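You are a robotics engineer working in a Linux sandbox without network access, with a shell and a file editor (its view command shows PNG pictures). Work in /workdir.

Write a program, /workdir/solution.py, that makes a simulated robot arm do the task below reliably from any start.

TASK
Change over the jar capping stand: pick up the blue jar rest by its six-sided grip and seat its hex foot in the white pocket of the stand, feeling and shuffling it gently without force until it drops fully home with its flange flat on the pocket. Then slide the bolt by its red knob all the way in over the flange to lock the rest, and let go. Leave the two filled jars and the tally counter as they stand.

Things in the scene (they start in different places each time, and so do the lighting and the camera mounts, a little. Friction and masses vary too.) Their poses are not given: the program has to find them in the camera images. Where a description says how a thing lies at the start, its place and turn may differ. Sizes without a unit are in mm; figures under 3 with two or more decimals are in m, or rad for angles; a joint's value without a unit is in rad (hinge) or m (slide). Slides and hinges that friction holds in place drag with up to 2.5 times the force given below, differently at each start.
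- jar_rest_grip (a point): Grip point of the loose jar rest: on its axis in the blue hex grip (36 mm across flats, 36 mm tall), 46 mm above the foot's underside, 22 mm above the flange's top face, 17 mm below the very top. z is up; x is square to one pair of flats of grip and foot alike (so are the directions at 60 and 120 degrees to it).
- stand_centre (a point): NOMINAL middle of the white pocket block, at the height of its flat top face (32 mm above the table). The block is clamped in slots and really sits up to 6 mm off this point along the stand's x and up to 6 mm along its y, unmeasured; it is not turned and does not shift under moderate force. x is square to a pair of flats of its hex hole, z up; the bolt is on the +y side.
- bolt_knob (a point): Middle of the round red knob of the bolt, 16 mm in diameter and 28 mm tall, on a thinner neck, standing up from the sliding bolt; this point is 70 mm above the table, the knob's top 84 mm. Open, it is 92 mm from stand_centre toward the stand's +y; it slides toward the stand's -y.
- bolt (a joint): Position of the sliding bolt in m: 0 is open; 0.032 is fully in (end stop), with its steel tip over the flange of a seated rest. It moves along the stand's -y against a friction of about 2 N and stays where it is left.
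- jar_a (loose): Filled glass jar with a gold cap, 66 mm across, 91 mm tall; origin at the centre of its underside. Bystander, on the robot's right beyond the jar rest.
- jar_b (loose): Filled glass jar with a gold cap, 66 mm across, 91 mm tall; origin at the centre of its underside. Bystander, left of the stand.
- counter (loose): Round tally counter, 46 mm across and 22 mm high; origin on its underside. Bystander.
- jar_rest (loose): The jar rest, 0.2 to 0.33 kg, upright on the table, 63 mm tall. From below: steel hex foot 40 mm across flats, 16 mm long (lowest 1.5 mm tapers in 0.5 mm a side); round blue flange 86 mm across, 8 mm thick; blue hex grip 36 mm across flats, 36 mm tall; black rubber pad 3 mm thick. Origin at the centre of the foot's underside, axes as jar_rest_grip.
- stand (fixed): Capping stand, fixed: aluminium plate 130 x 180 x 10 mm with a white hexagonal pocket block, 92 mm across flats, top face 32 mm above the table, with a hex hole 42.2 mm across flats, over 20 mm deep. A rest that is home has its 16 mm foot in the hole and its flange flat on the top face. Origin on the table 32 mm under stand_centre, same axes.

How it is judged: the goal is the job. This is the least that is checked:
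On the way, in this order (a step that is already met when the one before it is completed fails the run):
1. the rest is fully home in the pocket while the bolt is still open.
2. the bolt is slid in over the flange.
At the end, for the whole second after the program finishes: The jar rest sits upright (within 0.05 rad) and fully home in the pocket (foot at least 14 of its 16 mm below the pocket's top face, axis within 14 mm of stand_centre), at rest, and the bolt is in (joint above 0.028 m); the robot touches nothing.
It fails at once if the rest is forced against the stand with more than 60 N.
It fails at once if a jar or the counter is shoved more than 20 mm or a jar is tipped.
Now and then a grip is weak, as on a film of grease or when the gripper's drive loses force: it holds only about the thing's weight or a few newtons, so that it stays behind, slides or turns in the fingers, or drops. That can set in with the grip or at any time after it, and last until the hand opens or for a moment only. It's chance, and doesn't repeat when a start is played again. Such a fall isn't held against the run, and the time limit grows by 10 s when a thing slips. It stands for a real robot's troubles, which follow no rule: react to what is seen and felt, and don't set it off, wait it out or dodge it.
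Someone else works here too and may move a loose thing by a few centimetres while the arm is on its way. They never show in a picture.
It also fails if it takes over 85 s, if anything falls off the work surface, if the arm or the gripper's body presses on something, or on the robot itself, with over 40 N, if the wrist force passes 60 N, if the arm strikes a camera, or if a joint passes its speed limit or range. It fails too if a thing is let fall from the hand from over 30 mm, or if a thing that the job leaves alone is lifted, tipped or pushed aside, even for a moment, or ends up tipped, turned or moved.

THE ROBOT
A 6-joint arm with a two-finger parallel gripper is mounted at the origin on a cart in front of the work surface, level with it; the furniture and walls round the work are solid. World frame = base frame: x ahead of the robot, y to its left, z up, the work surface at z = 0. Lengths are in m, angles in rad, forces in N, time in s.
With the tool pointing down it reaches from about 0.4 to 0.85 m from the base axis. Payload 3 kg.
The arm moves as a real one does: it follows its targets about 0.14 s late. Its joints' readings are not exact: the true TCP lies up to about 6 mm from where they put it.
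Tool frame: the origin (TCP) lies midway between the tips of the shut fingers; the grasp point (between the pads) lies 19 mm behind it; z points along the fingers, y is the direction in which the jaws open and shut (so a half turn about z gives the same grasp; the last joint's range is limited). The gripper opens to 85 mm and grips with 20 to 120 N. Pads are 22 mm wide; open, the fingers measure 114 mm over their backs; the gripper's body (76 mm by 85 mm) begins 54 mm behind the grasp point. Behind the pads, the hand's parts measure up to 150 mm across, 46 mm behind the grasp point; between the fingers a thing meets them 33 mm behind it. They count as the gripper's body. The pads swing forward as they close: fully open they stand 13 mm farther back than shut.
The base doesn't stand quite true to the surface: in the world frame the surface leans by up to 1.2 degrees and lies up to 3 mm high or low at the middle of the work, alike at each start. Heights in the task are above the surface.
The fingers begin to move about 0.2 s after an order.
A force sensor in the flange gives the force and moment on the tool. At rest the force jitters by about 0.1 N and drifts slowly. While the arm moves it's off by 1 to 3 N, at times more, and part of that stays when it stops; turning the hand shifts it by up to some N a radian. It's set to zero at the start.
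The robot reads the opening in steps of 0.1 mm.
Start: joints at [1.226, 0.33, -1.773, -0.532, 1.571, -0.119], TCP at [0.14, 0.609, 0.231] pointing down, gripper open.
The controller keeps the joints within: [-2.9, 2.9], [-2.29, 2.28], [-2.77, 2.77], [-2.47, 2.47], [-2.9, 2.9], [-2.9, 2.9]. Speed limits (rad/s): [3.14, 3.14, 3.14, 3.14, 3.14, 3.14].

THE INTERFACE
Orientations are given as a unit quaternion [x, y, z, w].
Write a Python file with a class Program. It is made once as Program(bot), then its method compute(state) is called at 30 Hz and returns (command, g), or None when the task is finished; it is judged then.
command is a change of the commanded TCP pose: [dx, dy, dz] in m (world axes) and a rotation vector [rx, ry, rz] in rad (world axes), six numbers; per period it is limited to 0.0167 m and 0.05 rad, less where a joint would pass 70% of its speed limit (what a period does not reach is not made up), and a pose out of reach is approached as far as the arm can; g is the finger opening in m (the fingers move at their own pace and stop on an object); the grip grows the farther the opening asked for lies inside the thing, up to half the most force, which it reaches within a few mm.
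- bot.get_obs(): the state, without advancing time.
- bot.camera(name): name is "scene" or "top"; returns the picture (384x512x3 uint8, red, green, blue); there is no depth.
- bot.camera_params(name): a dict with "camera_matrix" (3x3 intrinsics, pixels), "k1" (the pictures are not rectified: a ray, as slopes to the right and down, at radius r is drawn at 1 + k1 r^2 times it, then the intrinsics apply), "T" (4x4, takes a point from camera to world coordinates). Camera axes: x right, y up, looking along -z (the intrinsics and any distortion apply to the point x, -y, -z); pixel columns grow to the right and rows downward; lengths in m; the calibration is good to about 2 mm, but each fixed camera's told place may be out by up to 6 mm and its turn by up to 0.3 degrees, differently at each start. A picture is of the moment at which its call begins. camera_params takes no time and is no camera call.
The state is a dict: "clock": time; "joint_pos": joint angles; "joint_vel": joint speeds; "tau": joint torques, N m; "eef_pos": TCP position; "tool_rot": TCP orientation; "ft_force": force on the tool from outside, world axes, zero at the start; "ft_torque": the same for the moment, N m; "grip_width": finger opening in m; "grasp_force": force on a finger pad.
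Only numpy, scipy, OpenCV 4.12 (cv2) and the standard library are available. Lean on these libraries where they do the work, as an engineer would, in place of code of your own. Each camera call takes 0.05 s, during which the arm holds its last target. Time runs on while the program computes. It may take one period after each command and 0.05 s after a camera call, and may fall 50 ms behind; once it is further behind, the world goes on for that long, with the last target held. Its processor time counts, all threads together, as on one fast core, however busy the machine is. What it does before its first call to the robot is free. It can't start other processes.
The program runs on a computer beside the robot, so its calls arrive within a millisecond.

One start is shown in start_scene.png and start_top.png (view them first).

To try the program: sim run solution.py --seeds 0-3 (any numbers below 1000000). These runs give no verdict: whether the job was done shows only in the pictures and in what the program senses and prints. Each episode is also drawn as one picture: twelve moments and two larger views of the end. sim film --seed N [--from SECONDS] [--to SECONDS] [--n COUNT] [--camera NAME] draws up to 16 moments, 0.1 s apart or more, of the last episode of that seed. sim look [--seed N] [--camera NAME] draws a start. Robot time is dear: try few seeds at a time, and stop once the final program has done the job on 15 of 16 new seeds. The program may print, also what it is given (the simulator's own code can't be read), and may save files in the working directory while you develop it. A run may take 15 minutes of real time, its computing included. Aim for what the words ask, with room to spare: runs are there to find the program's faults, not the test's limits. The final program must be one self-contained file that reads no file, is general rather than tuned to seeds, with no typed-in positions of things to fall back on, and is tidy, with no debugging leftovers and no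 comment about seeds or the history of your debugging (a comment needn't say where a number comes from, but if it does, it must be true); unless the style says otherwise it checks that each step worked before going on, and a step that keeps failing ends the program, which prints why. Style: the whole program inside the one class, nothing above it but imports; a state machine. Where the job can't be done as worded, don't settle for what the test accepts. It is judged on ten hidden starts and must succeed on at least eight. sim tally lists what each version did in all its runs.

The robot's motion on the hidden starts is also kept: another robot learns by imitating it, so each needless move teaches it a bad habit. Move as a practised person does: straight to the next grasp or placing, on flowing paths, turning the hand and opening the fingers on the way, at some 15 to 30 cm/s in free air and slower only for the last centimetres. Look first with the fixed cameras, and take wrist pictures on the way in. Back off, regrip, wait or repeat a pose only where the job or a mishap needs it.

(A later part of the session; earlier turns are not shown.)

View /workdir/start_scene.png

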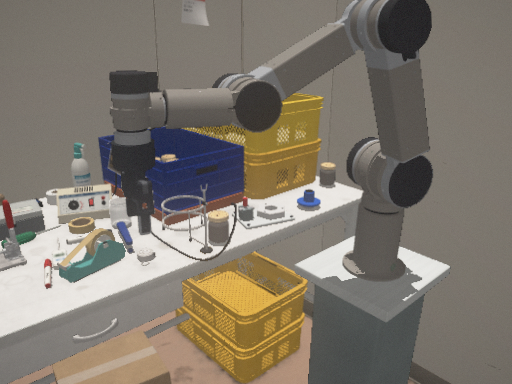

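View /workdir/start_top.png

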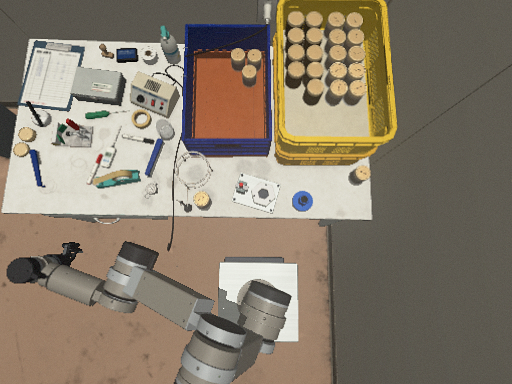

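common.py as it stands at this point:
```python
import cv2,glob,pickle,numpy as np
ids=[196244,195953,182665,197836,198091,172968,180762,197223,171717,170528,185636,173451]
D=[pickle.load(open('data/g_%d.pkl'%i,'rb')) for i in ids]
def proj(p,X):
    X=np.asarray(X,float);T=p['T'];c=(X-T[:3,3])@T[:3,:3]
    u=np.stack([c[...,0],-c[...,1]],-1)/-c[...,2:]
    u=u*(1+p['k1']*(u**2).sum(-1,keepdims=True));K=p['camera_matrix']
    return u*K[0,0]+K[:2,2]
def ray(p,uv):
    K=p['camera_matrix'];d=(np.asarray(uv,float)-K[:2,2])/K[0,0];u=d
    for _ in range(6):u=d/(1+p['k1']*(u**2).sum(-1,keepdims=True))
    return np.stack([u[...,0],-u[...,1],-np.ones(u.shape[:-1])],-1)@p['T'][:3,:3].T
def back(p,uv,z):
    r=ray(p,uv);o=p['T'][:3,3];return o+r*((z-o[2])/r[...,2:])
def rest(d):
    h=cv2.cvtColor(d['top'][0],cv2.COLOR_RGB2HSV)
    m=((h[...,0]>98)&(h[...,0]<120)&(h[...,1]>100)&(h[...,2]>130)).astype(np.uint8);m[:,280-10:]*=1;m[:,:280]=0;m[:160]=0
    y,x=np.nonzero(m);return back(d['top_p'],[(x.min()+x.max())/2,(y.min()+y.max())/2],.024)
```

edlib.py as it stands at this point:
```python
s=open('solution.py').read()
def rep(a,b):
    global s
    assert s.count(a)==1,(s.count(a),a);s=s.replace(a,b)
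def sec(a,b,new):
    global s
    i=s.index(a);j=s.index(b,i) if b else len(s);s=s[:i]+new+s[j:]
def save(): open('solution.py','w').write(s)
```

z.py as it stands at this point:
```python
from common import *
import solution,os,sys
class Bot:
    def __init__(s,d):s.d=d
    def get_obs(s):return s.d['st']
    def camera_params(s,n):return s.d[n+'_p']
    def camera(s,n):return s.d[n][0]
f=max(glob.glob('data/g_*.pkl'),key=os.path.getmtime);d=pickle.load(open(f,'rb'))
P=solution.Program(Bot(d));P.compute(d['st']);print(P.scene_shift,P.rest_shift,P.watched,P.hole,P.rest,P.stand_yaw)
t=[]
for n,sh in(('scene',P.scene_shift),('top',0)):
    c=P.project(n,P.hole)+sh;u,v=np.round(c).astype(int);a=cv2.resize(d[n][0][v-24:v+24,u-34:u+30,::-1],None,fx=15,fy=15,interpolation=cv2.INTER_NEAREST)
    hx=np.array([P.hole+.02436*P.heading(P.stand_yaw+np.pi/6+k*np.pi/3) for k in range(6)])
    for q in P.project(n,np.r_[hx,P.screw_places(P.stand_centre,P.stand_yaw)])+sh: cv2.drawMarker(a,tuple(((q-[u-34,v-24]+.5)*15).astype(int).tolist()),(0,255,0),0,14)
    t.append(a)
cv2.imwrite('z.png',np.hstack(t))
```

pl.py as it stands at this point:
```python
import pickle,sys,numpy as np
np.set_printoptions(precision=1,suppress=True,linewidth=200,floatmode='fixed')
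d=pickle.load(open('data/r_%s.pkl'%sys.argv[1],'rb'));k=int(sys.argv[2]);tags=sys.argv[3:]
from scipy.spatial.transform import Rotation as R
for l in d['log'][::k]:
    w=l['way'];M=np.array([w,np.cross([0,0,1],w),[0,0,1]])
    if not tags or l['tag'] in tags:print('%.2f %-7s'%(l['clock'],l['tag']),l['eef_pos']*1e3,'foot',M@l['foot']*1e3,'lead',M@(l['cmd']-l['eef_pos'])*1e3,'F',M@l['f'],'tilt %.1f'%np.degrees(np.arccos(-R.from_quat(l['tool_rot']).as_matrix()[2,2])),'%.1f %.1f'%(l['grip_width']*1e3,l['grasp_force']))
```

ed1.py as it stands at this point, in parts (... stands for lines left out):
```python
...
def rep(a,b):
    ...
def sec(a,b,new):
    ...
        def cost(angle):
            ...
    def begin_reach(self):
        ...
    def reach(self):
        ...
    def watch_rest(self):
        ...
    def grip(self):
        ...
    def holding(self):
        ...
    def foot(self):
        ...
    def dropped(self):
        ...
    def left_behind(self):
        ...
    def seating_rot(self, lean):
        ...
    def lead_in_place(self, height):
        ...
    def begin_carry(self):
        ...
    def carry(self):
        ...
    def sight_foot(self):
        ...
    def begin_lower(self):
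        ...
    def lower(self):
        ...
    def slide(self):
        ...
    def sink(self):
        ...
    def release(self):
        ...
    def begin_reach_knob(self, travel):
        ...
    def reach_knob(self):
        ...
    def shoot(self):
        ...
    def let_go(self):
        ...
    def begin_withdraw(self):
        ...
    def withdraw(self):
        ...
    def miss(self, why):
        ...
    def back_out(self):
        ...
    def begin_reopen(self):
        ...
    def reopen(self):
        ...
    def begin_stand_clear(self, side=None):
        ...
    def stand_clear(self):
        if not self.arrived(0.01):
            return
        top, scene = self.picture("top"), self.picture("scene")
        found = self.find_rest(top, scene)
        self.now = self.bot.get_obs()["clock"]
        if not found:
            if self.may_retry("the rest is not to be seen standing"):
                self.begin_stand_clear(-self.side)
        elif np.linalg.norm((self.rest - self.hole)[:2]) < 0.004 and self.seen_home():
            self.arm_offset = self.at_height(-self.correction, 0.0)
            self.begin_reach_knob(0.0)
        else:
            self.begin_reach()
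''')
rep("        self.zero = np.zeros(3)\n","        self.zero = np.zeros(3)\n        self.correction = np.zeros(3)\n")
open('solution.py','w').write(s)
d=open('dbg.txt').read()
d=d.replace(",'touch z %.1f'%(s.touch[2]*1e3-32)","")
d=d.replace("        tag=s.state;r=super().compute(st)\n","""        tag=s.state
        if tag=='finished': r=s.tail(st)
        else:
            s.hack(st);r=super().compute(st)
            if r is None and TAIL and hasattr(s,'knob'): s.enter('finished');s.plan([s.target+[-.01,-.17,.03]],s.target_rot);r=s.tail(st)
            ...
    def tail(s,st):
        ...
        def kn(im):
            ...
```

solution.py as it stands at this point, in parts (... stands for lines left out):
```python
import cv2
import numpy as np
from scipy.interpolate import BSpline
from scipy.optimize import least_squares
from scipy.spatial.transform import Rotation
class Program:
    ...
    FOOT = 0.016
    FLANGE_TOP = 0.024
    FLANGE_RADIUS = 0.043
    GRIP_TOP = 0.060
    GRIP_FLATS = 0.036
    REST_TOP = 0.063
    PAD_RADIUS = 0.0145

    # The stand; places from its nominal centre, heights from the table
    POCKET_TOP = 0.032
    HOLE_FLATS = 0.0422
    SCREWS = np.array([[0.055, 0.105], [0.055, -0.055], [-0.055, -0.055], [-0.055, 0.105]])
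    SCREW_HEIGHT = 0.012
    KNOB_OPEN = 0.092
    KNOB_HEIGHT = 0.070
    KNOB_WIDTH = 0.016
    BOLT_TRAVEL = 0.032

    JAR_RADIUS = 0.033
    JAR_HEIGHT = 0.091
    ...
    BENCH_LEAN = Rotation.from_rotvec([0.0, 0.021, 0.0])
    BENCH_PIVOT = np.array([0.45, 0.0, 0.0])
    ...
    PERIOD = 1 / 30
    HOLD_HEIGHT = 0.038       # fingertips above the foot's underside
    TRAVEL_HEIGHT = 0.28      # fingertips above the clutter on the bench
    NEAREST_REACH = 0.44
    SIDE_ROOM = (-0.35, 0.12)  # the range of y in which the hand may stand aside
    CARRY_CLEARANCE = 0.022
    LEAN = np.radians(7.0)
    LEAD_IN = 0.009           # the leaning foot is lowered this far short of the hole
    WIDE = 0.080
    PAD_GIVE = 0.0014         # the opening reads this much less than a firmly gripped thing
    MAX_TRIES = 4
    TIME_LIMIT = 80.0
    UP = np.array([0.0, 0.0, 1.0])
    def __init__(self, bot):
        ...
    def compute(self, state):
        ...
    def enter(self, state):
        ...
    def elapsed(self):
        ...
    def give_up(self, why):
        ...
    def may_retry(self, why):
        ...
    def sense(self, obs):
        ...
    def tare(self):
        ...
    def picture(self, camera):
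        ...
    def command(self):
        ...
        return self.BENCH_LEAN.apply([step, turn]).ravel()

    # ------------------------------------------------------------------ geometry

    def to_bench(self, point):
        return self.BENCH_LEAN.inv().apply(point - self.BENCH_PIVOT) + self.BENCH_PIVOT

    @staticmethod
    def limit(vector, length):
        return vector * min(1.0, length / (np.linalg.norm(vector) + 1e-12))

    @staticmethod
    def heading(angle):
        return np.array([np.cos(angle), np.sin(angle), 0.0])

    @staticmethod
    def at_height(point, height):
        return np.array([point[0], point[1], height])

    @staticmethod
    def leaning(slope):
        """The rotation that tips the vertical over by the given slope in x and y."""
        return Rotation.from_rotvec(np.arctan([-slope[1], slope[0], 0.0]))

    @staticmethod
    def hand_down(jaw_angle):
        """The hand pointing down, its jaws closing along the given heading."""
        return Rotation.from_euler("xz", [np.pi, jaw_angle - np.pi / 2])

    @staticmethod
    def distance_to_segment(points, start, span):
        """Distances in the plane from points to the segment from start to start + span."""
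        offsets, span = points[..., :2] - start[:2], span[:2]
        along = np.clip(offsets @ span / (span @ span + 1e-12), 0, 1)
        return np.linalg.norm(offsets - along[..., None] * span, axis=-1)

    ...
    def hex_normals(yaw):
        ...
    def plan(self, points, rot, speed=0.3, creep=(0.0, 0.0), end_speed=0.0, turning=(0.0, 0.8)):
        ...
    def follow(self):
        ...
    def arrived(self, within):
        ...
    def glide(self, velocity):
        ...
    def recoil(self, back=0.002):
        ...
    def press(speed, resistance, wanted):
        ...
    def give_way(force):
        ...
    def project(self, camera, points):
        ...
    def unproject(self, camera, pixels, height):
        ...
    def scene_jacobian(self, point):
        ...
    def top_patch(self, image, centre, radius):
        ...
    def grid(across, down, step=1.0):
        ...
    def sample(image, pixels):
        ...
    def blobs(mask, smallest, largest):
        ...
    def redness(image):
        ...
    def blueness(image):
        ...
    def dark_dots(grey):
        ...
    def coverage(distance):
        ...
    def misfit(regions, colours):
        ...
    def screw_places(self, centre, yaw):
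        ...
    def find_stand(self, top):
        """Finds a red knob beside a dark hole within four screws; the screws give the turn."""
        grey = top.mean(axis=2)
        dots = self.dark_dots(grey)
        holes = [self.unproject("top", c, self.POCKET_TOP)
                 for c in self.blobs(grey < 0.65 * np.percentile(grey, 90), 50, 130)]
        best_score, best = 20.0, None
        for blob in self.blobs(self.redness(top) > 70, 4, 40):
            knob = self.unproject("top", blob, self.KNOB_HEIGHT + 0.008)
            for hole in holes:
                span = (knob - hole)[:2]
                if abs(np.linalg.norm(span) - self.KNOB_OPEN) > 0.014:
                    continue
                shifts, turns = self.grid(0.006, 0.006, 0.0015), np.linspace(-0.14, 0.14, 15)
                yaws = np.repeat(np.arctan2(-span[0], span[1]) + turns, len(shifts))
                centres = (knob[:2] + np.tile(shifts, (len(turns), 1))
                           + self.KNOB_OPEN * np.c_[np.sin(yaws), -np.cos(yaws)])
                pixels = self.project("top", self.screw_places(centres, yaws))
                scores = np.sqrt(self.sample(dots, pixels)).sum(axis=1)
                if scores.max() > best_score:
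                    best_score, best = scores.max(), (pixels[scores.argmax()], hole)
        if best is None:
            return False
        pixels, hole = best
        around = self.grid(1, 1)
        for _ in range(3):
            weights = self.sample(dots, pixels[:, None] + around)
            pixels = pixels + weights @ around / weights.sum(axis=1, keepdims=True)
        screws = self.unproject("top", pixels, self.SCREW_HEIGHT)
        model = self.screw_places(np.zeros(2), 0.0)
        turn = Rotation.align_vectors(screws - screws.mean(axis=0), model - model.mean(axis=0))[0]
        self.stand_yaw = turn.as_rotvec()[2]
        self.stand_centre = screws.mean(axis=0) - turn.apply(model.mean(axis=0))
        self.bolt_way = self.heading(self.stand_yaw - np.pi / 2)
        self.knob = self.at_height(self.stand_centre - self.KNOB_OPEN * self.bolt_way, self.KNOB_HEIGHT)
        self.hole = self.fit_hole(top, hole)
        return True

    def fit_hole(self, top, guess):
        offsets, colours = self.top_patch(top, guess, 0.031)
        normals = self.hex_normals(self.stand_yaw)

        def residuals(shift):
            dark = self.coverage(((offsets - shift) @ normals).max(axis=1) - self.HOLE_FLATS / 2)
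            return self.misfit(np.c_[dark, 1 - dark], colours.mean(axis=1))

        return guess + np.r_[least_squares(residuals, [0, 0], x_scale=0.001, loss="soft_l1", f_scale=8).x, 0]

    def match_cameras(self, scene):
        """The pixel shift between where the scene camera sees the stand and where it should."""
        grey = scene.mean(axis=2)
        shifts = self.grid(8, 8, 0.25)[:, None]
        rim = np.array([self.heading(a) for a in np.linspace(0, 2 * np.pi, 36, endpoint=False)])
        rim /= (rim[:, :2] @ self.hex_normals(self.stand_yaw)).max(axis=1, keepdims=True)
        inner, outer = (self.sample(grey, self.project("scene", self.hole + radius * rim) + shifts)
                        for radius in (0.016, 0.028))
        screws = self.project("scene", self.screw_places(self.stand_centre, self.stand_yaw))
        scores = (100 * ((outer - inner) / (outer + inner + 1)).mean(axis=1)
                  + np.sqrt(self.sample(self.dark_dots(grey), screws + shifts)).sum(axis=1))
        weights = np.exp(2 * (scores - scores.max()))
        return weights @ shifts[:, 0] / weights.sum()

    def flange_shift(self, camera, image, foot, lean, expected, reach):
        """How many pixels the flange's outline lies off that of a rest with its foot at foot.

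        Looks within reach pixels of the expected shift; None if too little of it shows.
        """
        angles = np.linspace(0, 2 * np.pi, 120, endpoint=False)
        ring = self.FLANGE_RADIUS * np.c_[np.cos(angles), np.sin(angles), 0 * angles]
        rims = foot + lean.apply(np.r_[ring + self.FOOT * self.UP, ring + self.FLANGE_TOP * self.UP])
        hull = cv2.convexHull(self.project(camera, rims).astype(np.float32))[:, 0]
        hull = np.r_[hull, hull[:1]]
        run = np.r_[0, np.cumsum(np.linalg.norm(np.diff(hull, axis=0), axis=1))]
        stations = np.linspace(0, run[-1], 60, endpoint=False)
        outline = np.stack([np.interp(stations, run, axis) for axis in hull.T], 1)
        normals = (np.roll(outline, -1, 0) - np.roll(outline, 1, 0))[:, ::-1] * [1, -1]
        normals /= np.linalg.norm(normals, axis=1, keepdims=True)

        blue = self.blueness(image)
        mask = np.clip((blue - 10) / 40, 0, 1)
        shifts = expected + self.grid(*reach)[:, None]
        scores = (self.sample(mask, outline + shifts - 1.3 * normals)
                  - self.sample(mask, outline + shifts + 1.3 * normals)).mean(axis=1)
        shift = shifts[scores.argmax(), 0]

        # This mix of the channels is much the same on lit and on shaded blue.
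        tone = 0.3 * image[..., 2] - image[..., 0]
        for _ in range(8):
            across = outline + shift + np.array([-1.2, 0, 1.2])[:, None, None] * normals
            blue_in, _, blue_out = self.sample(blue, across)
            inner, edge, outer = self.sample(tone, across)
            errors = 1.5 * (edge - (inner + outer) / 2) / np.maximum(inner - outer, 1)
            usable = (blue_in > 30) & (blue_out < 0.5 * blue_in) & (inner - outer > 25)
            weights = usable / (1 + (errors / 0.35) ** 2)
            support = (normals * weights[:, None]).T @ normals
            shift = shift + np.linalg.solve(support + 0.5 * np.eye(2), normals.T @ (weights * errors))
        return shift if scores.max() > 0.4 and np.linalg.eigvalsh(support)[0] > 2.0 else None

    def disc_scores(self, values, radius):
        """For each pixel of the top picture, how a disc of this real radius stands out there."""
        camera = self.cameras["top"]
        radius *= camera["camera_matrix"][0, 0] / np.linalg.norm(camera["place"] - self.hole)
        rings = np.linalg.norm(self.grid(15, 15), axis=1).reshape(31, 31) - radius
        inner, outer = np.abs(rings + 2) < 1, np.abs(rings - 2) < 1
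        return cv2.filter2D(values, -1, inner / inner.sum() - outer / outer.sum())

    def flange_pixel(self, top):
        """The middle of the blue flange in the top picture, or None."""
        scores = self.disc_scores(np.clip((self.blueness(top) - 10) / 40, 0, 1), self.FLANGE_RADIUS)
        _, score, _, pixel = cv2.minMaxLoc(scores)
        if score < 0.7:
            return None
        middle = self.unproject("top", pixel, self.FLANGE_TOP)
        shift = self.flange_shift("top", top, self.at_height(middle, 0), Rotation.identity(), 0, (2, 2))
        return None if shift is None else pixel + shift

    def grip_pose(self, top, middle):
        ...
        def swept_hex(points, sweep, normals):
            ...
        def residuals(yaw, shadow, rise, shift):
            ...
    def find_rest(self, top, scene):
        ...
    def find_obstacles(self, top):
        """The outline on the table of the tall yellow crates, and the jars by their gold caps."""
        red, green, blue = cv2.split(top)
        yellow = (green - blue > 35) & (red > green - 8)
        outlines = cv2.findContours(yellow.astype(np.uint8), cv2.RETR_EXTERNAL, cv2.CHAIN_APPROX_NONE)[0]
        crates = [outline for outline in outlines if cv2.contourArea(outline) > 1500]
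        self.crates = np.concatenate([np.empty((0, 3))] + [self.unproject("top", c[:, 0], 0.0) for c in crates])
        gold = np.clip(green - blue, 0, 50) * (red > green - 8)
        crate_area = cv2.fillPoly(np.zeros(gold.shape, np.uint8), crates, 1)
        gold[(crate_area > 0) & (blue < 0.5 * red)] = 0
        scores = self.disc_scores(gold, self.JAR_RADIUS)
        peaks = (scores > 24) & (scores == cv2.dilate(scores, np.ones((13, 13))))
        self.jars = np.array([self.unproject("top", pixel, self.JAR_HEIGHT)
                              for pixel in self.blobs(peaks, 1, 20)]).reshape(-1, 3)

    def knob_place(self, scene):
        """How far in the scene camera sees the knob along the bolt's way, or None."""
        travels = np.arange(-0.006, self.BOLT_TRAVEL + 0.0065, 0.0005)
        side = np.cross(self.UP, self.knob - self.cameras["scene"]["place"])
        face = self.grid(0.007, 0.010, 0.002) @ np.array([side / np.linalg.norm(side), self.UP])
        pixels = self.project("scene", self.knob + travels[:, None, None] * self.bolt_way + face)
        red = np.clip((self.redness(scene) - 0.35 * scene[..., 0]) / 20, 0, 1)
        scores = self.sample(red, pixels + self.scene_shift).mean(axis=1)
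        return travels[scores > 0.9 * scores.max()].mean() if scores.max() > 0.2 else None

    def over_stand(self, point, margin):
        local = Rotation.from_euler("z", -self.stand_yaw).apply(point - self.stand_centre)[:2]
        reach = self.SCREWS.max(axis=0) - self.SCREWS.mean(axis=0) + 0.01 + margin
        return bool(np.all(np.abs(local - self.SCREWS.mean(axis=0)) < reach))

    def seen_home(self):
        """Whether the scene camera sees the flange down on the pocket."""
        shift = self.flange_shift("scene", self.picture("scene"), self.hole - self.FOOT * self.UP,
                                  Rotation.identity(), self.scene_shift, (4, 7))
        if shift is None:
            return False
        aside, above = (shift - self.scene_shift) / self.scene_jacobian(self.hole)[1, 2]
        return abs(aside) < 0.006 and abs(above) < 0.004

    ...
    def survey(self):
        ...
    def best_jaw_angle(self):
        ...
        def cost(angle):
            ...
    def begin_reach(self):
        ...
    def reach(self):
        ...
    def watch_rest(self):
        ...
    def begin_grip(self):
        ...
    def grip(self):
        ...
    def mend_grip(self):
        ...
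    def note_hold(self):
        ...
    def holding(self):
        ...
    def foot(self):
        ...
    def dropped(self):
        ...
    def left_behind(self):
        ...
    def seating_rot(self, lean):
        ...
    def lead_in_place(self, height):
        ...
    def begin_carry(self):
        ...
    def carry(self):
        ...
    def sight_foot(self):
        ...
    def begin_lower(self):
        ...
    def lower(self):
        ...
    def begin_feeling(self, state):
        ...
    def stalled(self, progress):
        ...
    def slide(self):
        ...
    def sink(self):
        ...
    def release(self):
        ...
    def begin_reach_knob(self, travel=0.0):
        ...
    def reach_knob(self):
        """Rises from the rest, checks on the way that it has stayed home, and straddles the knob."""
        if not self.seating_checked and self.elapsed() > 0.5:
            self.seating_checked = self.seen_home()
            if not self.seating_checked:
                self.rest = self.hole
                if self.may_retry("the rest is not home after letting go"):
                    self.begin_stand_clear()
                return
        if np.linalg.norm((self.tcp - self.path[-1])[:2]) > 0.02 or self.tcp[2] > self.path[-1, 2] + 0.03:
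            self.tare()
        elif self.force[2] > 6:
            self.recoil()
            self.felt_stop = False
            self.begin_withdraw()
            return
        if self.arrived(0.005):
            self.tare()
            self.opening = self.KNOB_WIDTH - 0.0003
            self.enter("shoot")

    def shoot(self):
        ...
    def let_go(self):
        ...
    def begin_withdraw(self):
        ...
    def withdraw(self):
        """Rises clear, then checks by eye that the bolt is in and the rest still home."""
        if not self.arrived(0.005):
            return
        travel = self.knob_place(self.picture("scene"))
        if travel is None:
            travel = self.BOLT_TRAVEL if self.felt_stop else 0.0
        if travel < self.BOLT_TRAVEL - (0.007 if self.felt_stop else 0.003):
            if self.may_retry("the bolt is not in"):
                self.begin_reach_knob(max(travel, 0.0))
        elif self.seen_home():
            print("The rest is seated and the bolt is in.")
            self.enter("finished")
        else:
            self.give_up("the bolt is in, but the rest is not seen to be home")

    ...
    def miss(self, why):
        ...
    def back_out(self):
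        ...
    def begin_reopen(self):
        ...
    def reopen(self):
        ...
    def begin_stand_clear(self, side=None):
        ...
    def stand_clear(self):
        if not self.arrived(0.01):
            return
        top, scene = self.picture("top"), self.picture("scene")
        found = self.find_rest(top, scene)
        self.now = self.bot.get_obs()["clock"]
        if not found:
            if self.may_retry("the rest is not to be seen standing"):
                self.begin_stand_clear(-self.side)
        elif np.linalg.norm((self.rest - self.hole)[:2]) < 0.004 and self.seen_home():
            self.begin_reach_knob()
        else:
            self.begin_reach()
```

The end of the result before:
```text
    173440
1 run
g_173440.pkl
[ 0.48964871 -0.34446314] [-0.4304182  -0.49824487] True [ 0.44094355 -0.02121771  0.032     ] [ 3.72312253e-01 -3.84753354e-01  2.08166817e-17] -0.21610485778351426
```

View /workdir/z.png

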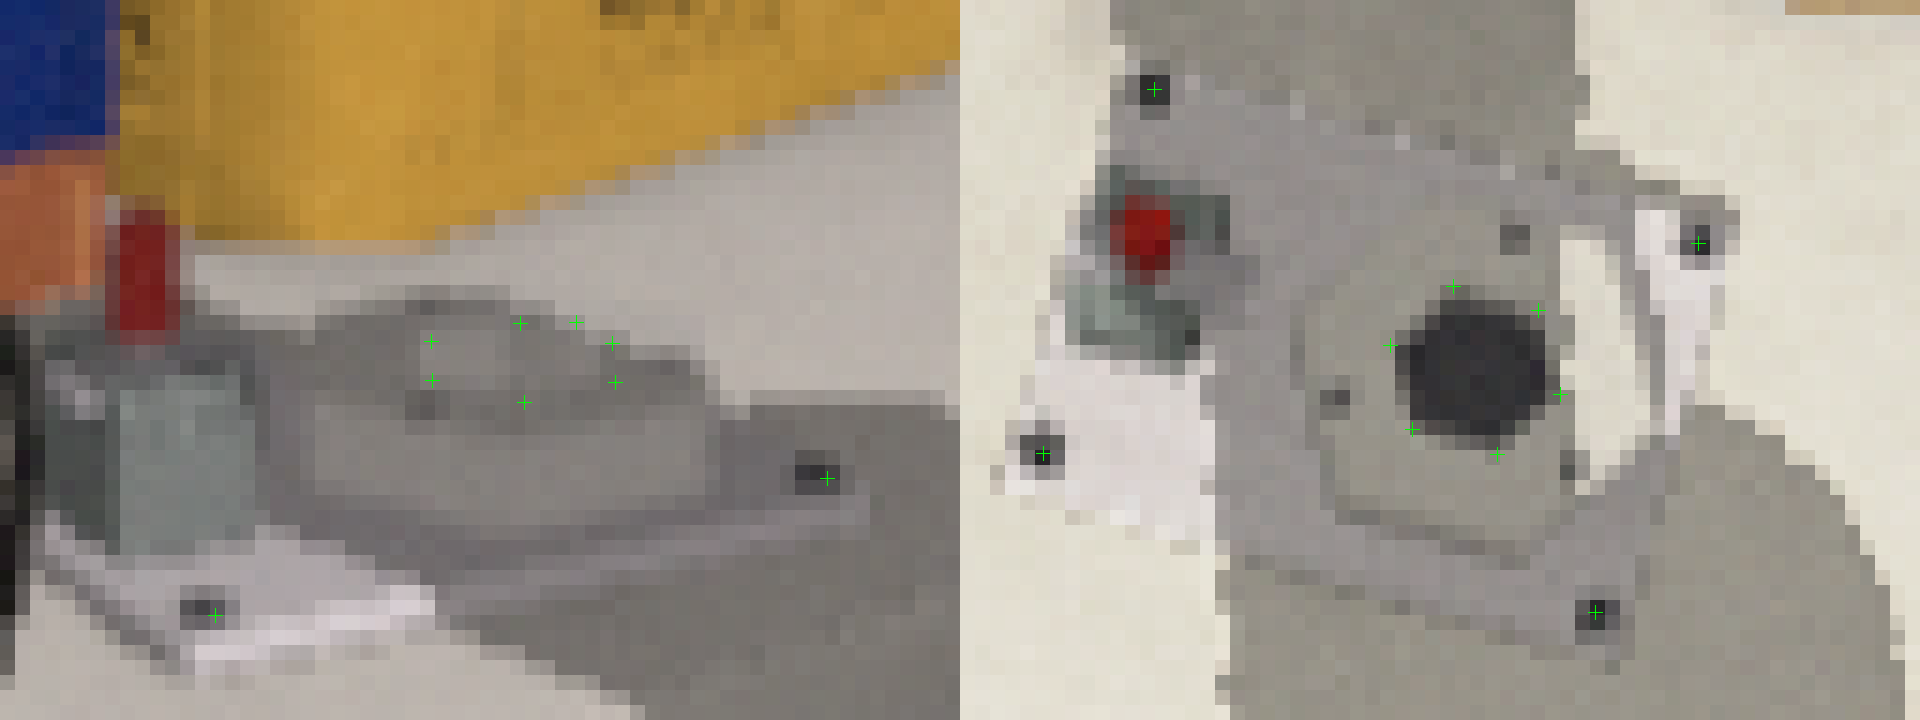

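```bash
cd /workdir; cat > ev.py <<'E'
from common import *
import solution,os,sys
from scipy.spatial.transform import Rotation
np.set_printoptions(precision=2,suppress=True,linewidth=200,floatmode='fixed')
class Bot:
    def __init__(s,d):s.d=d
    def get_obs(s):return D[0]['st']
    def camera_params(s,n):return s.d[n+'_p']
    def camera(s,n):return s.d[n][0]
def runs():
    for f in sorted(glob.glob('data/r_*.pkl'))+['data/g_173440.pkl']:
        r=pickle.load(open(f,'rb'))
        if 'pics' in r:
            d=dict(top=[r['pics'][0][3]],scene=[r['pics'][1][3]],top_p=r['P']['top'],scene_p=r['P']['scene']);homes=[p[3] for p in r['pics'] if p[0]=='scene' and p[1] in('reach_knob','withdraw')]
        else: d=r;homes=[]
        P=solution.Program(Bot(d));P.compute(D[0]['st'])
        h=[P.flange_shift('scene',im.astype(np.float32),P.hole-[0,0,.016],Rotation.identity(),P.scene_shift,(4,7)) for im in homes]
        yield f[7:13],P,d,np.mean(h,0) if h else np.zeros(2)
if __name__=='__main__':
  E=[]
  for k,P,d,tr in runs():
    sc=d['scene'][0].astype(np.float32);g=np.log(sc.mean(2)+10)
    bh=cv2.GaussianBlur(cv2.morphologyEx(g,cv2.MORPH_BLACKHAT,np.ones((5,5))),(0,0),.6)+1e-4
    uv=P.project('scene',P.screw_places(P.stand_centre,P.stand_yaw));q=uv+P.scene_shift;ar=P.grid(1.5,1.5,.5)
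    for _ in range(5):
        w=P.sample(bh,q[:,None]+ar)**2;q=q+w@ar/w.sum(1,keepdims=True)
    e=q-uv-tr;pk=P.sample(bh,q)
    red=np.clip((P.redness(sc)-.25*sc[...,0])/40,0,1);ku=P.project('scene',P.knob);G=P.grid(6,8)+np.round(ku+P.scene_shift);w=P.sample(red,G)
    print(k,'old',P.scene_shift-tr,'screws',e.ravel(),pk,'rest',P.rest_shift-tr);E.append(np.r_[P.scene_shift-tr,e.ravel(),P.rest_shift-tr])
  E=np.array(E[:-1]);print(np.median(E,0));print(1.48*np.median(np.abs(E-np.median(E,0)),0))
E
python3 ev.py
```

```text
167423 old [-0.30 -0.04] screws [-0.17 -0.15 -4.21  2.15 -0.37  0.32 -0.09  0.11] [0.51 0.41 0.53 0.56] rest [-0.23 -0.03]
170457 old [-0.08  0.13] screws [-1.53 -1.32  0.09  2.61 -0.02  0.57 -0.26  0.27] [0.09 0.47 0.76 0.80] rest [-0.03 -0.08]
170528 old [0.75 0.25] screws [4.57 0.76 0.46 2.86 0.60 0.37 0.82 0.71] [0.13 0.52 0.76 0.80] rest [0.41 0.10]
171717 old [0.47 0.31] screws [-0.10  0.92  0.15  2.53  0.38  0.15  0.30  0.32] [1.08 0.38 0.62 0.64] rest [0.47 0.31]
172280 old [0.30 0.01] screws [-0.66 -0.58  2.66  2.65  0.45  0.29  0.24  0.22] [0.85 0.28 0.44 0.54] rest [0.72 0.26]
172968 old [0.12 0.46] screws [ 0.23  0.50 -0.06  3.35  0.20  0.45  0.14  0.54] [0.75 0.57 0.67 0.71] rest [ 0.12 -0.43]
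173451 old [-0.34  0.27] screws [-0.16  0.18  0.13 -0.61 -0.35  0.21 -2.04  0.05] [0.57 0.14 0.53 1.12] rest [0.00 0.09]
176030 old [-0.19  0.37] screws [-2.80  1.12 -2.79  2.12 -0.18  0.60  0.10  0.31] [1.44 0.54 0.73 0.64] rest [-0.27  0.06]
177603 old [0.25 0.23] screws [ 0.31  0.13 -0.86  2.93  0.25  0.33  0.45  0.43] [0.65 0.61 0.71 0.87] rest [ 0.01 -0.27]
177984 old [0.36 0.17] screws [-1.25 -1.94  0.95 -1.01  0.36  0.08  0.33  0.19] [0.03 0.14 0.71 0.75] rest [ 0.29 -0.49]
179869 old [-0.08  0.32] screws [ 2.22 -0.07  0.29 -0.94  0.05  0.06 -0.34  0.68] [0.14 0.09 0.62 0.60] rest [-0.41  0.27]
180762 old [-0.19  0.07] screws [-0.23 -0.06 -0.62  3.09 -0.12  0.24 -0.37  0.20] [0.64 0.30 0.62 0.64] rest [-0.11  0.10]
182665 old [-0.23  0.31] screws [-0.34  0.49  0.68 -0.94 -0.16  0.53 -0.07  0.48] [0.62 0.03 0.62 0.64] rest [-0.68  0.17]
185636 old [0.14 0.26] screws [-1.78  0.10 -0.96  2.07  0.41  0.21  0.44  0.06] [0.92 0.27 0.46 0.53] rest [ 0.49 -0.07]
193162 old [0.05 0.16] screws [ 1.35  0.15 -0.80  3.04 -0.04  0.30  0.03  0.20] [1.39 0.33 0.59 0.69] rest [-0.02 -0.06]
195664 old [0.14 0.19] screws [ 0.38 -1.08  0.57 -0.56  0.11  0.49  0.36  0.23] [1.01 0.04 0.77 0.68] rest [-0.17  0.36]
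195953 old [0.52 0.20] screws [0.83 0.19 3.14 2.87 0.33 0.32 0.50 0.06] [0.63 0.37 0.61 0.62] rest [ 0.29 -0.07]
196244 old [-0.55  0.24] screws [-0.71  0.04  1.67  3.27 -0.49  0.50 -0.56  0.34] [0.62 0.11 0.56 0.63] rest [-1.06  0.19]
196421 old [0.29 0.08] screws [-0.05  0.01 -1.17  3.51  0.56  0.42  0.39  0.35] [0.66 0.47 0.66 0.69] rest [ 0.38 -0.19]
197223 old [-0.12  0.14] screws [-0.32  0.21 -1.91  3.08  0.22  0.62  0.01  0.46] [0.68 0.56 0.64 0.63] rest [ 0.00 -0.34]
197836 old [-0.07  0.03] screws [-0.11  0.29  0.08  3.39  0.05  0.09 -0.23  0.30] [0.81 0.47 0.63 0.82] rest [ 0.51 -0.47]
198091 old [0.16 0.07] screws [-1.92  0.90 -2.20  2.41  0.19  0.11  0.52  0.08] [1.13 0.42 0.60 0.56] rest [ 0.19 -0.26]
199048 old [0.12 0.16] screws [-0.08  0.12 -0.28  2.79  0.09  0.34 -0.11  0.44] [0.56 0.34 0.45 0.59] rest [-0.21 -0.24]
202954 old [0.20 0.17] screws [ 0.58 -0.22  0.70  2.42  0.21  0.32 -0.02  0.38] [0.32 0.36 0.66 0.69] rest [0.25 0.13]
173440 old [ 0.49 -0.34] screws [ 2.24 -0.92 -2.61  0.50 -0.28 -0.62 -0.40 -0.70] [0.39 0.09 0.48 0.57] rest [-0.43 -0.50]
[ 0.12  0.18 -0.13  0.12  0.09  2.63  0.15  0.32  0.06  0.31  0.01 -0.04]
[0.30 0.13 0.77 0.34 1.16 0.70 0.30 0.18 0.44 0.18 0.38 0.30]
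```

```bash
cd /workdir; cp solution.py prev.py; cat > ed8.py <<'E'
from edlib import *
rep("SCREW_HEIGHT = 0.012","SCREW_HEIGHT = 0.011")
sec("    @staticmethod\n    def dark_dots","    @staticmethod\n    def coverage",'''    @staticmethod
    def shade(image):
        """Darkness on a log scale, on which a mark has the same contrast in light and in shadow."""
        return -np.log(image.mean(axis=2) + 10)

    def dark_dots(self, image):
        """How much darker each pixel is than its neighbours in every direction."""
        shade = self.shade(image)
        lines = (np.ones((1, 7)), np.ones((7, 1)), np.eye(5), np.eye(5)[::-1])
        dots = np.min([cv2.morphologyEx(shade, cv2.MORPH_TOPHAT, line.astype(np.uint8)) for line in lines], axis=0)
        return cv2.GaussianBlur(dots, (0, 0), 0.6) + 1e-4

    def centre_on_dots(self, dots, pixels):
        around = self.grid(1.5, 1.5, 0.5)
        for _ in range(4):
            weights = self.sample(dots, pixels[:, None] + around) ** 2
            pixels = pixels + weights @ around / weights.sum(axis=1, keepdims=True)
        return pixels

''')
sec("        grey = top.mean(axis=2)\n","            knob = self.unproject",'''        dots = self.dark_dots(top)
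        holes = self.find_discs(self.shade(top), self.HOLE_FLATS / 2, 0.4, self.POCKET_TOP)
        best_score, best = 2.0, None
        for blob in self.blobs(self.redness(top) > 60, 4, 40):
''')
sec("        around = self.grid(1, 1)\n","        model = ",'''        screws = self.unproject("top", self.centre_on_dots(dots, pixels), self.SCREW_HEIGHT)
''')
rep('''        normals = self.hex_normals(self.stand_yaw)

''','''        normals = self.hex_normals(self.stand_yaw)
        grey = colours.mean(axis=1)
        # Capped at the dimmer part of the rim, so that a shadow's edge does not pull the fit.
        grey = np.minimum(grey, np.percentile(grey[np.linalg.norm(offsets, axis=1) > 0.027], 25))

''')
rep("np.c_[dark, 1 - dark], colours.mean(axis=1))","np.c_[dark, 1 - dark], grey)")
sec("    def match_cameras","    def flange_shift",'''    def match_cameras(self, scene):
        """The pixel shift between where the scene camera sees the stand and where it should.

        The screws and the knob give it roughly, then the two screws in plain view finely.
        """
        dots = self.dark_dots(scene)
        screws = self.screw_places(self.stand_centre, self.stand_yaw)
        pixels = self.project("scene", screws)
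        shifts = self.grid(7, 7, 0.5)[:, None]
        scores = (np.minimum(self.sample(dots, pixels + shifts), 0.5).sum(axis=1)
                  + 0.4 * self.knob_match(scene, self.knob, shifts))
        rough = shifts[scores.argmax(), 0]
        near = pixels[np.linalg.norm(screws - self.cameras["scene"]["place"], axis=1).argsort()[:2]]
        seen = self.centre_on_dots(dots, near + rough)
        good = (self.sample(dots, seen) > 0.2) & (np.linalg.norm(seen - near - rough, axis=1) < 1.2)
        return (seen - near)[good].mean(axis=0) if good.any() else rough

    def knob_match(self, scene, places, shifts):
        """How red the scene picture is over a knob at each of the places, or each of the shifts."""
        side = np.cross(self.UP, self.knob - self.cameras["scene"]["place"])
        face = self.grid(0.007, 0.010, 0.002) @ np.array([side / np.linalg.norm(side), self.UP])
        red = np.clip((self.redness(scene) - 0.35 * scene[..., 0]) / 20, 0, 1)
        return self.sample(red, self.project("scene", places + face) + shifts).mean(axis=1)

''')
sec("        side = np.cross(self.UP, self.knob - self.cameras[\"scene\"][\"place\"])\n        face = self.grid(0.007, 0.010, 0.002) @ np.array([side / np.linalg.norm(side), self.UP])\n        pixels","        return travels[",'''        scores = self.knob_match(scene, self.knob + travels[:, None, None] * self.bolt_way, self.scene_shift)
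''')
rep('camera["place"] - self.hole)','camera["place"] - self.BENCH_PIVOT)')
rep("    def flange_pixel(self, top):",'''    def find_discs(self, values, radius, contrast, height):
        """The places of all discs at a known height that stand out in the top picture."""
        scores = self.disc_scores(values, radius)
        peaks = (scores > contrast) & (scores == cv2.dilate(scores, np.ones((9, 9))))
        return np.array([self.unproject("top", pixel, height) for pixel in self.blobs(peaks, 1, 20)]).reshape(-1, 3)

    def flange_pixel(self, top):''')
sec("        scores = self.disc_scores(gold","    def knob_place",'''        self.jars = self.find_discs(gold, self.JAR_RADIUS, 24, self.JAR_HEIGHT)

''')
rep("abs(np.linalg.norm(span) - self.KNOB_OPEN) > 0.014","abs(np.linalg.norm(span) - self.KNOB_OPEN) > 0.016")
rep("np.linspace(-0.14, 0.14, 15)","np.linspace(-0.16, 0.16, 17)")
rep("def seen_home(self):","def seen_home(self, tolerance=0.004):")
rep("return abs(aside) < 0.006 and abs(above) < 0.004","return abs(aside) < tolerance + 0.002 and abs(above) < tolerance")
rep('''        elif np.linalg.norm((self.rest - self.hole)[:2]) < 0.004 and self.seen_home():
''','''        elif (np.linalg.norm((self.rest - self.hole)[:2]) < 0.003 and self.rest_lean.magnitude() == 0
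              and self.seen_home(0.007)):
''')
rep("self.seating_checked = self.seen_home()","self.seating_checked = self.seen_home(0.005)")
rep("elif self.seen_home():\n            print","elif self.seen_home(0.005):\n            print")
save()
E
python3 ed8.py; cat > ev2.py <<'E'
from ev import *
import prev,time
E=[]
for k,P,d,tr in runs():
    O=prev.Program(Bot(d));O.compute(D[0]['st']);top=d['top'][0].astype(np.float32)
    t=time.time();Q=solution.Program(Bot(d));Q.compute(D[0]['st']);t=time.time()-t
    print(k,'%.2f'%t,P.scene_shift-tr,'dyaw %.2f'%np.degrees(P.stand_yaw-O.stand_yaw),'dhole',(P.hole-O.hole)[:2]*1e3,'dc',(P.stand_centre-O.stand_centre)[:2]*1e3);E.append(P.scene_shift-tr)
print(np.mean(E[:-1],0),np.std(E[:-1],0))
P=solution.Program(Bot(D[10]));O=prev.Program(Bot(D[10]));R=[]
for im in [cv2.imread(f)[...,::-1] for f in sorted(glob.glob('pics/look_*.png'),key=os.path.getmtime)]+[d['top'][0]]:
    im=np.ascontiguousarray(im).astype(np.float32);assert P.find_stand(im);O.find_stand(im)
    sc=np.sqrt(P.sample(P.dark_dots(im),P.project('top',P.screw_places(P.stand_centre,P.stand_yaw))))
    u,v=np.round(P.project('top',P.hole)).astype(int)
    R.append([sc.sum(),sc.min(),P.disc_scores(P.shade(im),.0211)[v,u],np.degrees(P.stand_yaw-O.stand_yaw),*(P.hole-O.hole)[:2]*1e3])
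print(np.min(R,0),np.max(R,0),R[-1])
E
python3 ev2.py
```

```text
167423 0.13 [-0.20 -0.03] dyaw 0.04 dhole [-0.01  0.04] dc [ 0.43 -0.13]
170457 0.11 [-0.14  0.02] dyaw 0.06 dhole [0.02 0.01] dc [ 0.18 -0.10]
170528 0.11 [0.71 0.30] dyaw 0.03 dhole [-0.00  0.01] dc [ 0.06 -0.09]
171717 0.12 [0.36 0.02] dyaw -0.10 dhole [0.02 0.01] dc [ 0.09 -0.14]
172280 0.12 [ 0.19 -0.15] dyaw -0.00 dhole [0.00 0.00] dc [ 0.33 -0.22]
172968 0.11 [0.17 0.18] dyaw -0.05 dhole [-0.06  0.02] dc [ 0.19 -0.11]
173451 0.12 [-0.34  0.03] dyaw -0.12 dhole [-0.10  0.06] dc [0.08 0.01]
176030 0.10 [-0.07  0.09] dyaw 0.06 dhole [ 0.01 -0.02] dc [ 0.15 -0.06]
177603 0.12 [0.30 0.09] dyaw 0.02 dhole [ 0.00 -0.00] dc [ 0.11 -0.14]
177984 0.11 [ 0.33 -0.12] dyaw -0.03 dhole [ 0.01 -0.01] dc [ 0.05 -0.19]
179869 0.11 [-0.29  0.26] dyaw 0.14 dhole [0.02 0.01] dc [ 0.53 -0.43]
180762 0.11 [-0.40 -0.17] dyaw -0.03 dhole [0.00 0.02] dc [-0.04 -0.13]
182665 0.11 [-0.20  0.24] dyaw 0.05 dhole [-0.03  0.06] dc [ 0.14 -0.19]
185636 0.11 [ 0.47 -0.17] dyaw 0.05 dhole [-0.00 -0.02] dc [0.16 0.08]
193162 0.10 [ 0.18 -0.12] dyaw -0.03 dhole [0.03 0.05] dc [ 0.17 -0.05]
195664 0.10 [ 0.17 -0.02] dyaw 0.02 dhole [ 0.01 -0.06] dc [ 0.19 -0.08]
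195953 0.12 [ 0.61 -0.21] dyaw 0.01 dhole [ 0.02 -0.00] dc [ 0.26 -0.03]
196244 0.11 [-0.57  0.12] dyaw -0.01 dhole [-0.05  0.04] dc [ 0.09 -0.17]
196421 0.10 [0.40 0.06] dyaw 0.05 dhole [-0.01 -0.02] dc [ 0.09 -0.24]
197223 0.12 [0.05 0.15] dyaw 0.06 dhole [-0.00  0.01] dc [ 0.24 -0.08]
197836 0.11 [-0.20  0.03] dyaw -0.06 dhole [-0.00 -0.00] dc [ 0.26 -0.13]
198091 0.11 [ 0.32 -0.18] dyaw -0.07 dhole [-0.02  0.00] dc [ 0.04 -0.24]
199048 0.11 [-0.03 -0.14] dyaw -0.03 dhole [-0.01  0.02] dc [-0.00 -0.19]
202954 0.11 [0.33 0.01] dyaw -0.02 dhole [-0.11  0.07] dc [0.32 0.31]
173440 0.10 [-0.30 -0.92] dyaw -0.01 dhole [ 0.14 -0.03] dc [ 0.18 -0.08]
[0.09 0.01] [0.33 0.15]
[ 2.71  0.62  0.63 -0.15 -0.41 -0.39] [3.49 0.85 1.36 0.12 1.45 0.31] [np.float32(3.2716737), np.float32(0.77409303), np.float32(0.9712017), np.float64(-0.003615951865721895), np.float64(0.08268187766036217), np.float64(0.06872647329039111)]
```

```bash
cd /workdir; sed -i "s/if r is None and TAIL and hasattr(s,'knob'):/if r is None and tag=='withdraw':/" dbg.txt; cat solution.py dbg.txt > dev.py; sim run dev.py --seeds 205; cat > z.py <<'E'
from ev import *
import prev
P=solution.Program(Bot(D[10]));O=prev.Program(Bot(D[10]));R=[]
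for f in glob.glob('pics/look_*.png'):
    im=np.ascontiguousarray(cv2.imread(f)[...,::-1]).astype(np.float32);P.find_stand(im);O.find_stand(im)
    R.append((np.linalg.norm(P.hole-O.hole),f,P.hole,O.hole,P.stand_yaw))
R.sort(key=lambda r:-r[0]);t=[]
for e,f,h,o,y in R[:3]:
    print(e);u,v=np.round(P.project('top',h)).astype(int);a=cv2.resize(cv2.imread(f)[v-13:v+13,u-13:u+13],None,fx=22,fy=22,interpolation=cv2.INTER_NEAREST)
    for c,col in((h,(0,255,0)),(o,(0,0,255))):
        q=P.project('top',np.array([c+.02436*P.heading(y+np.pi/6+k*np.pi/3) for k in range(6)]));cv2.polylines(a,[((q-[u-13,v-13]+.5)*22).astype(np.int32)],True,col)
    t.append(a)
cv2.imwrite('z.png',np.hstack(t))
E
python3 z.py; python3 pl.py 173440 5 grip carry lower slide sink back_out| cut -c1-170 | head -70
```

View /workdir/z.png

```text
seed 205: ran (26.51 s, 0.17 s of it while the program computed)
  peaks (forces smoothed over 0.04 s; joint_speed as a share of its limit): {'wrist_N': 25.03, 'joint_speed': 0.46}; upsets: ['jar_rest was moved 21 mm at 4.0 s']
  printed:
    7.0 s: the rest slipped out of the fingers; trying again
    found rel hole [ -69.5 -357.9    0. ] lean [0. 0. 0.] yaw rel -5 False
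    seat err (slide,side,z) [-1.6  0.4  0.2] corr [ 2.2 -0.9  0.2] w 34.6
    bolt travel 33.2 w 15.8 sq 9
    The rest is seated and the bolt is in.
    TRUTH bolt 31.5 rest [-0.4 -0.4] scene 0.032000000000000035
    173440 survey 0.0 reach 0.2 reach 4.1 grip 6.0 carry 6.5 stand_clear 7.0 reach 9.0 grip 11.9 carry 12.4 lower 14.4 slide 15.1 sink 16.6 [home [-0.6 -0.2]] release 19.1 reach_knob 19.3 [home [-0.2 -0.2]] shoot 21.0 let_go 22.7 withdraw 23.0 [home [ 1.2 -0.2]] finished 23.9 finished 23.9
    {'grip': 9, 'stand_clear': 2, 'lower': 1, 'slide': 4, 'sink': 16, 'release': 19, 'reach_knob': 10, 'shoot': 19, 'let_go': 26, 'withdraw': 1, 'finished': 2}
seed 205 drawn, picture: /workdir/pics/film_64_205.png
1 run
0.0015039901747739175
0.0005149144794050238
0.00014108436606013786
6.08 grip    [ 372.6 -384.5   39.4] foot [0.0 0.0 0.0] lead [-0.1  0.2 -1.4] F [0.0 0.4 0.2] tilt 1.1 80.0 0.0
6.25 grip    [ 372.6 -384.5   38.6] foot [0.0 0.0 0.0] lead [-0.1  0.3 -0.6] F [ 0.3  0.2 -0.2] tilt 1.1 76.5 0.0
6.42 grip    [ 372.6 -384.6   38.7] foot [0.0 0.0 0.0] lead [-0.0  0.2 -0.7] F [-0.3  0.2  0.1] tilt 1.1 52.9 0.4
6.58 carry   [ 372.8 -384.8   39.0] foot [-326.0  175.4  -31.9] lead [0.3 0.4 0.4] F [-0.4 -0.1 11.1] tilt 1.1 34.5 59.8
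6.75 carry   [ 372.7 -384.8   39.5] foot [-325.9  175.4  -31.5] lead [ 2.9 -1.2 14.5] F [0.4 0.6 0.7] tilt 1.1 34.5 60.1
6.92 carry   [ 370.9 -382.2   52.8] foot [-322.8  176.4  -18.2] lead [ 16.4 -11.1  22.2] F [-0.3  1.0 -3.0] tilt 1.2 35.4 13.7
11.99 grip    [ 371.8 -379.0   39.3] foot [-320.0  174.6  -31.7] lead [-0.1  0.2 -1.3] F [ 0.0  0.1 -0.1] tilt 1.1 80.0 0.0
12.16 grip    [ 371.8 -379.0   38.6] foot [-320.0  174.6  -32.3] lead [-0.1  0.2 -0.6] F [ 0.1  0.1 -0.4] tilt 1.1 72.1 0.0
12.32 grip    [ 371.8 -379.0   38.6] foot [-320.1  174.6  -32.4] lead [-0.1  0.3 -0.6] F [-0.0  0.1 -0.3] tilt 1.1 47.8 0.0
12.49 carry   [ 372.0 -379.3   38.9] foot [-320.4  174.4  -31.9] lead [0.3 0.3 2.1] F [0.6 0.4 2.8] tilt 1.1 34.6 61.0
12.66 carry   [ 371.6 -378.8   40.6] foot [-319.8  174.7  -30.3] lead [ 4.3 -2.5 17.8] F [ 0.0 -0.3 -3.3] tilt 1.2 34.6 60.3
12.82 carry   [ 370.3 -374.9   57.0] foot [-315.6  174.8  -13.9] lead [ 19.9 -13.5  21.8] F [-1.6  0.4 -3.3] tilt 1.2 34.6 60.3
12.99 carry   [ 374.5 -353.6   76.7] foot [-296.7  164.3    5.9] lead [ 35.0 -21.8  15.5] F [-1.0  0.5 -2.8] tilt 1.2 34.6 60.3
13.16 carry   [ 382.5 -317.1   90.0] foot [-264.4  145.7   19.2] lead [ 38.6 -23.2   8.2] F [-1.9  0.1 -2.0] tilt 1.1 34.6 60.3
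13.32 carry   [ 389.4 -275.8   94.4] foot [-227.4  126.9   23.6] lead [ 37.7 -24.3   6.0] F [-0.9  0.6 -3.3] tilt 1.4 34.6 60.3
13.49 carry   [ 397.9 -235.4   96.9] foot [-192.1  106.6   26.1] lead [ 38.2 -24.1   3.6] F [-0.9  0.4 -3.5] tilt 1.9 34.6 60.3
13.66 carry   [ 406.4 -194.8   97.3] foot [-156.9   86.3   26.5] lead [ 38.5 -23.9   2.9] F [-0.0  0.1 -2.4] tilt 3.0 34.6 60.3
13.82 carry   [ 415.0 -154.4   97.6] foot [-121.9   65.8   26.9] lead [ 39.0 -23.6   1.7] F [-0.3  0.3 -3.1] tilt 4.2 34.6 60.3
13.99 carry   [ 424.5 -114.2   99.6] foot [-87.5  44.5  28.9] lead [ 38.4 -21.7  -1.8] F [-0.7  1.4 -1.9] tilt 5.5 34.6 60.4
14.16 carry   [432.1 -76.3  98.4] foot [-54.2  25.7  27.7] lead [ 29.4 -16.7  -2.8] F [-0.4 -0.2 -3.2] tilt 6.3 34.6 60.4
14.32 carry   [434.4 -47.8  94.2] foot [-27.8  15.2  23.5] lead [ 16.6 -13.6  -0.9] F [ 0.3  0.1 -2.3] tilt 6.5 34.6 60.4
14.54 lower   [439.8 -28.9  92.2] foot [-13.2   2.3  21.8] lead [ 3.3 -3.3 -3.5] F [-0.5 -0.1 -0.2] tilt 6.6 34.6 60.4
14.71 lower   [442.0 -25.6  89.2] foot [-10.7  -1.0  18.8] lead [ 1.4  0.6 -7.0] F [0.2 0.2 0.3] tilt 6.7 34.6 60.4
14.88 lower   [444.1 -25.0  84.5] foot [-10.9  -3.4  14.1] lead [ 1.7  3.1 -7.0] F [0.2 0.0 0.4] tilt 6.8 34.6 60.3
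15.04 lower   [442.3 -24.4  79.0] foot [-9.7 -1.7  8.6] lead [ 0.6  1.6 -4.0] F [ 0.1 -0.3 -0.1] tilt 6.8 34.6 60.3
15.21 slide   [441.4 -24.2  76.0] foot [-9.2 -0.9  5.6] lead [ 0.2  0.8 -2.2] F [-0.4  0.0 -0.1] tilt 6.8 34.6 60.3
15.38 slide   [441.0 -24.0  74.5] foot [-8.9 -0.6  4.1] lead [ 0.9  0.5 -1.7] F [-0.2 -0.0 -0.0] tilt 6.7 34.6 60.3
15.54 slide   [440.6 -23.1  73.4] foot [-7.9 -0.4  3.1] lead [ 1.2  0.4 -1.7] F [ 0.3  0.4 -0.2] tilt 6.7 34.6 60.3
15.71 slide   [440.2 -21.8  72.4] foot [-6.6 -0.4  2.0] lead [ 1.2  0.3 -1.6] F [ 0.1  0.2 -0.3] tilt 6.7 34.6 60.3
15.88 slide   [439.7 -20.5  71.4] foot [-5.2 -0.3  1.0] lead [ 1.1  0.3 -1.6] F [-0.1 -0.1 -0.4] tilt 6.7 34.6 60.3
16.04 slide   [439.3 -19.2  70.4] foot [-3.9 -0.4 -0.0] lead [ 1.1  0.3 -1.6] F [ 0.1 -0.4 -0.8] tilt 6.7 34.6 60.3
16.21 slide   [438.9 -18.3  69.4] foot [-2.8 -0.2 -1.0] lead [ 1.3  0.2 -1.6] F [-0.5  0.3 -0.1] tilt 6.8 34.6 60.3
16.38 slide   [438.5 -17.0  68.4] foot [-1.5 -0.2 -2.0] lead [ 1.3  0.2 -1.6] F [-0.1  0.2  0.5] tilt 6.8 34.6 60.3
16.54 slide   [438.2 -15.9  67.5] foot [-0.4 -0.3 -2.9] lead [ 1.2  0.2 -1.6] F [-1.9  0.6  0.3] tilt 6.8 34.6 60.5
16.71 sink    [438.2 -15.8  66.8] foot [-0.3 -0.3 -3.5] lead [ 0.3  0.4 -2.0] F [-6.5  0.3  2.5] tilt 6.9 34.6 60.6
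16.88 sink    [438.0 -15.8  65.9] foot [-0.3 -0.1 -4.4] lead [-1.5  0.5 -2.0] F [-9.8 -0.3  4.2] tilt 6.9 34.6 60.8
17.04 sink    [438.1 -16.1  65.7] foot [-0.4 -0.1 -4.7] lead [-3.4  0.4 -2.6] F [-6.5 -0.6  1.6] tilt 6.6 34.6 60.7
17.21 sink    [437.3 -17.2  63.1] foot [-0.5  1.0 -7.4] lead [-4.8 -1.6 -0.7] F [ -9.0 -11.1   5.4] tilt 5.5 34.6 61.0
17.38 sink    [438.0 -18.2  60.5] foot [ -0.7   0.9 -10.1] lead [-5.6 -2.8  1.2] F [ -6.4 -10.8   2.9] tilt 4.2 34.6 60.9
17.54 sink    [438.7 -19.1  58.6] foot [ -0.8   0.5 -12.0] lead [-5.8 -3.6  2.2] F [-2.5 -5.2  1.0] tilt 3.0 34.6 60.6
17.71 sink    [440.6 -20.4  58.0] foot [ -1.7  -0.9 -12.6] lead [-4.6 -2.4  1.9] F [ 0.0 -0.4 -1.0] tilt 2.0 34.6 60.6
17.88 sink    [441.9 -21.6  58.2] foot [ -2.5  -1.8 -12.5] lead [-2.8 -0.8  0.8] F [7.5 7.2 2.7] tilt 1.4 34.6 61.0
18.04 sink    [441.7 -21.9  57.8] foot [ -2.4  -1.7 -12.9] lead [-1.5  0.1  0.3] F [6.1 5.2 1.7] tilt 1.3 34.6 61.0
18.21 sink    [441.8 -21.9  57.8] foot [ -2.4  -1.7 -12.9] lead [-0.5  1.2 -0.5] F [5.6 6.1 1.9] tilt 1.3 34.6 61.0
18.38 sink    [441.8 -21.9  57.9] foot [ -2.4  -1.8 -12.8] lead [ 0.3  2.4 -1.5] F [ 5.4  6.3 -0.7] tilt 1.3 34.6 60.4
18.54 sink    [441.5 -21.8  58.7] foot [ -2.3  -1.7 -12.0] lead [ 0.6  3.1 -3.5] F [ 2.4  4.6 -1.9] tilt 1.0 34.6 60.6
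18.71 sink    [441.2 -21.7  58.4] foot [ -2.2  -1.5 -12.3] lead [ 0.6  3.4 -4.5] F [ 0.3  1.9 -0.2] tilt 0.9 34.6 60.8
18.88 sink    [439.5 -22.0  55.9] foot [ -1.9   0.3 -14.8] lead [ 0.3  1.7 -2.9] F [-0.3 -0.7  0.2] tilt 1.0 34.6 60.8
```

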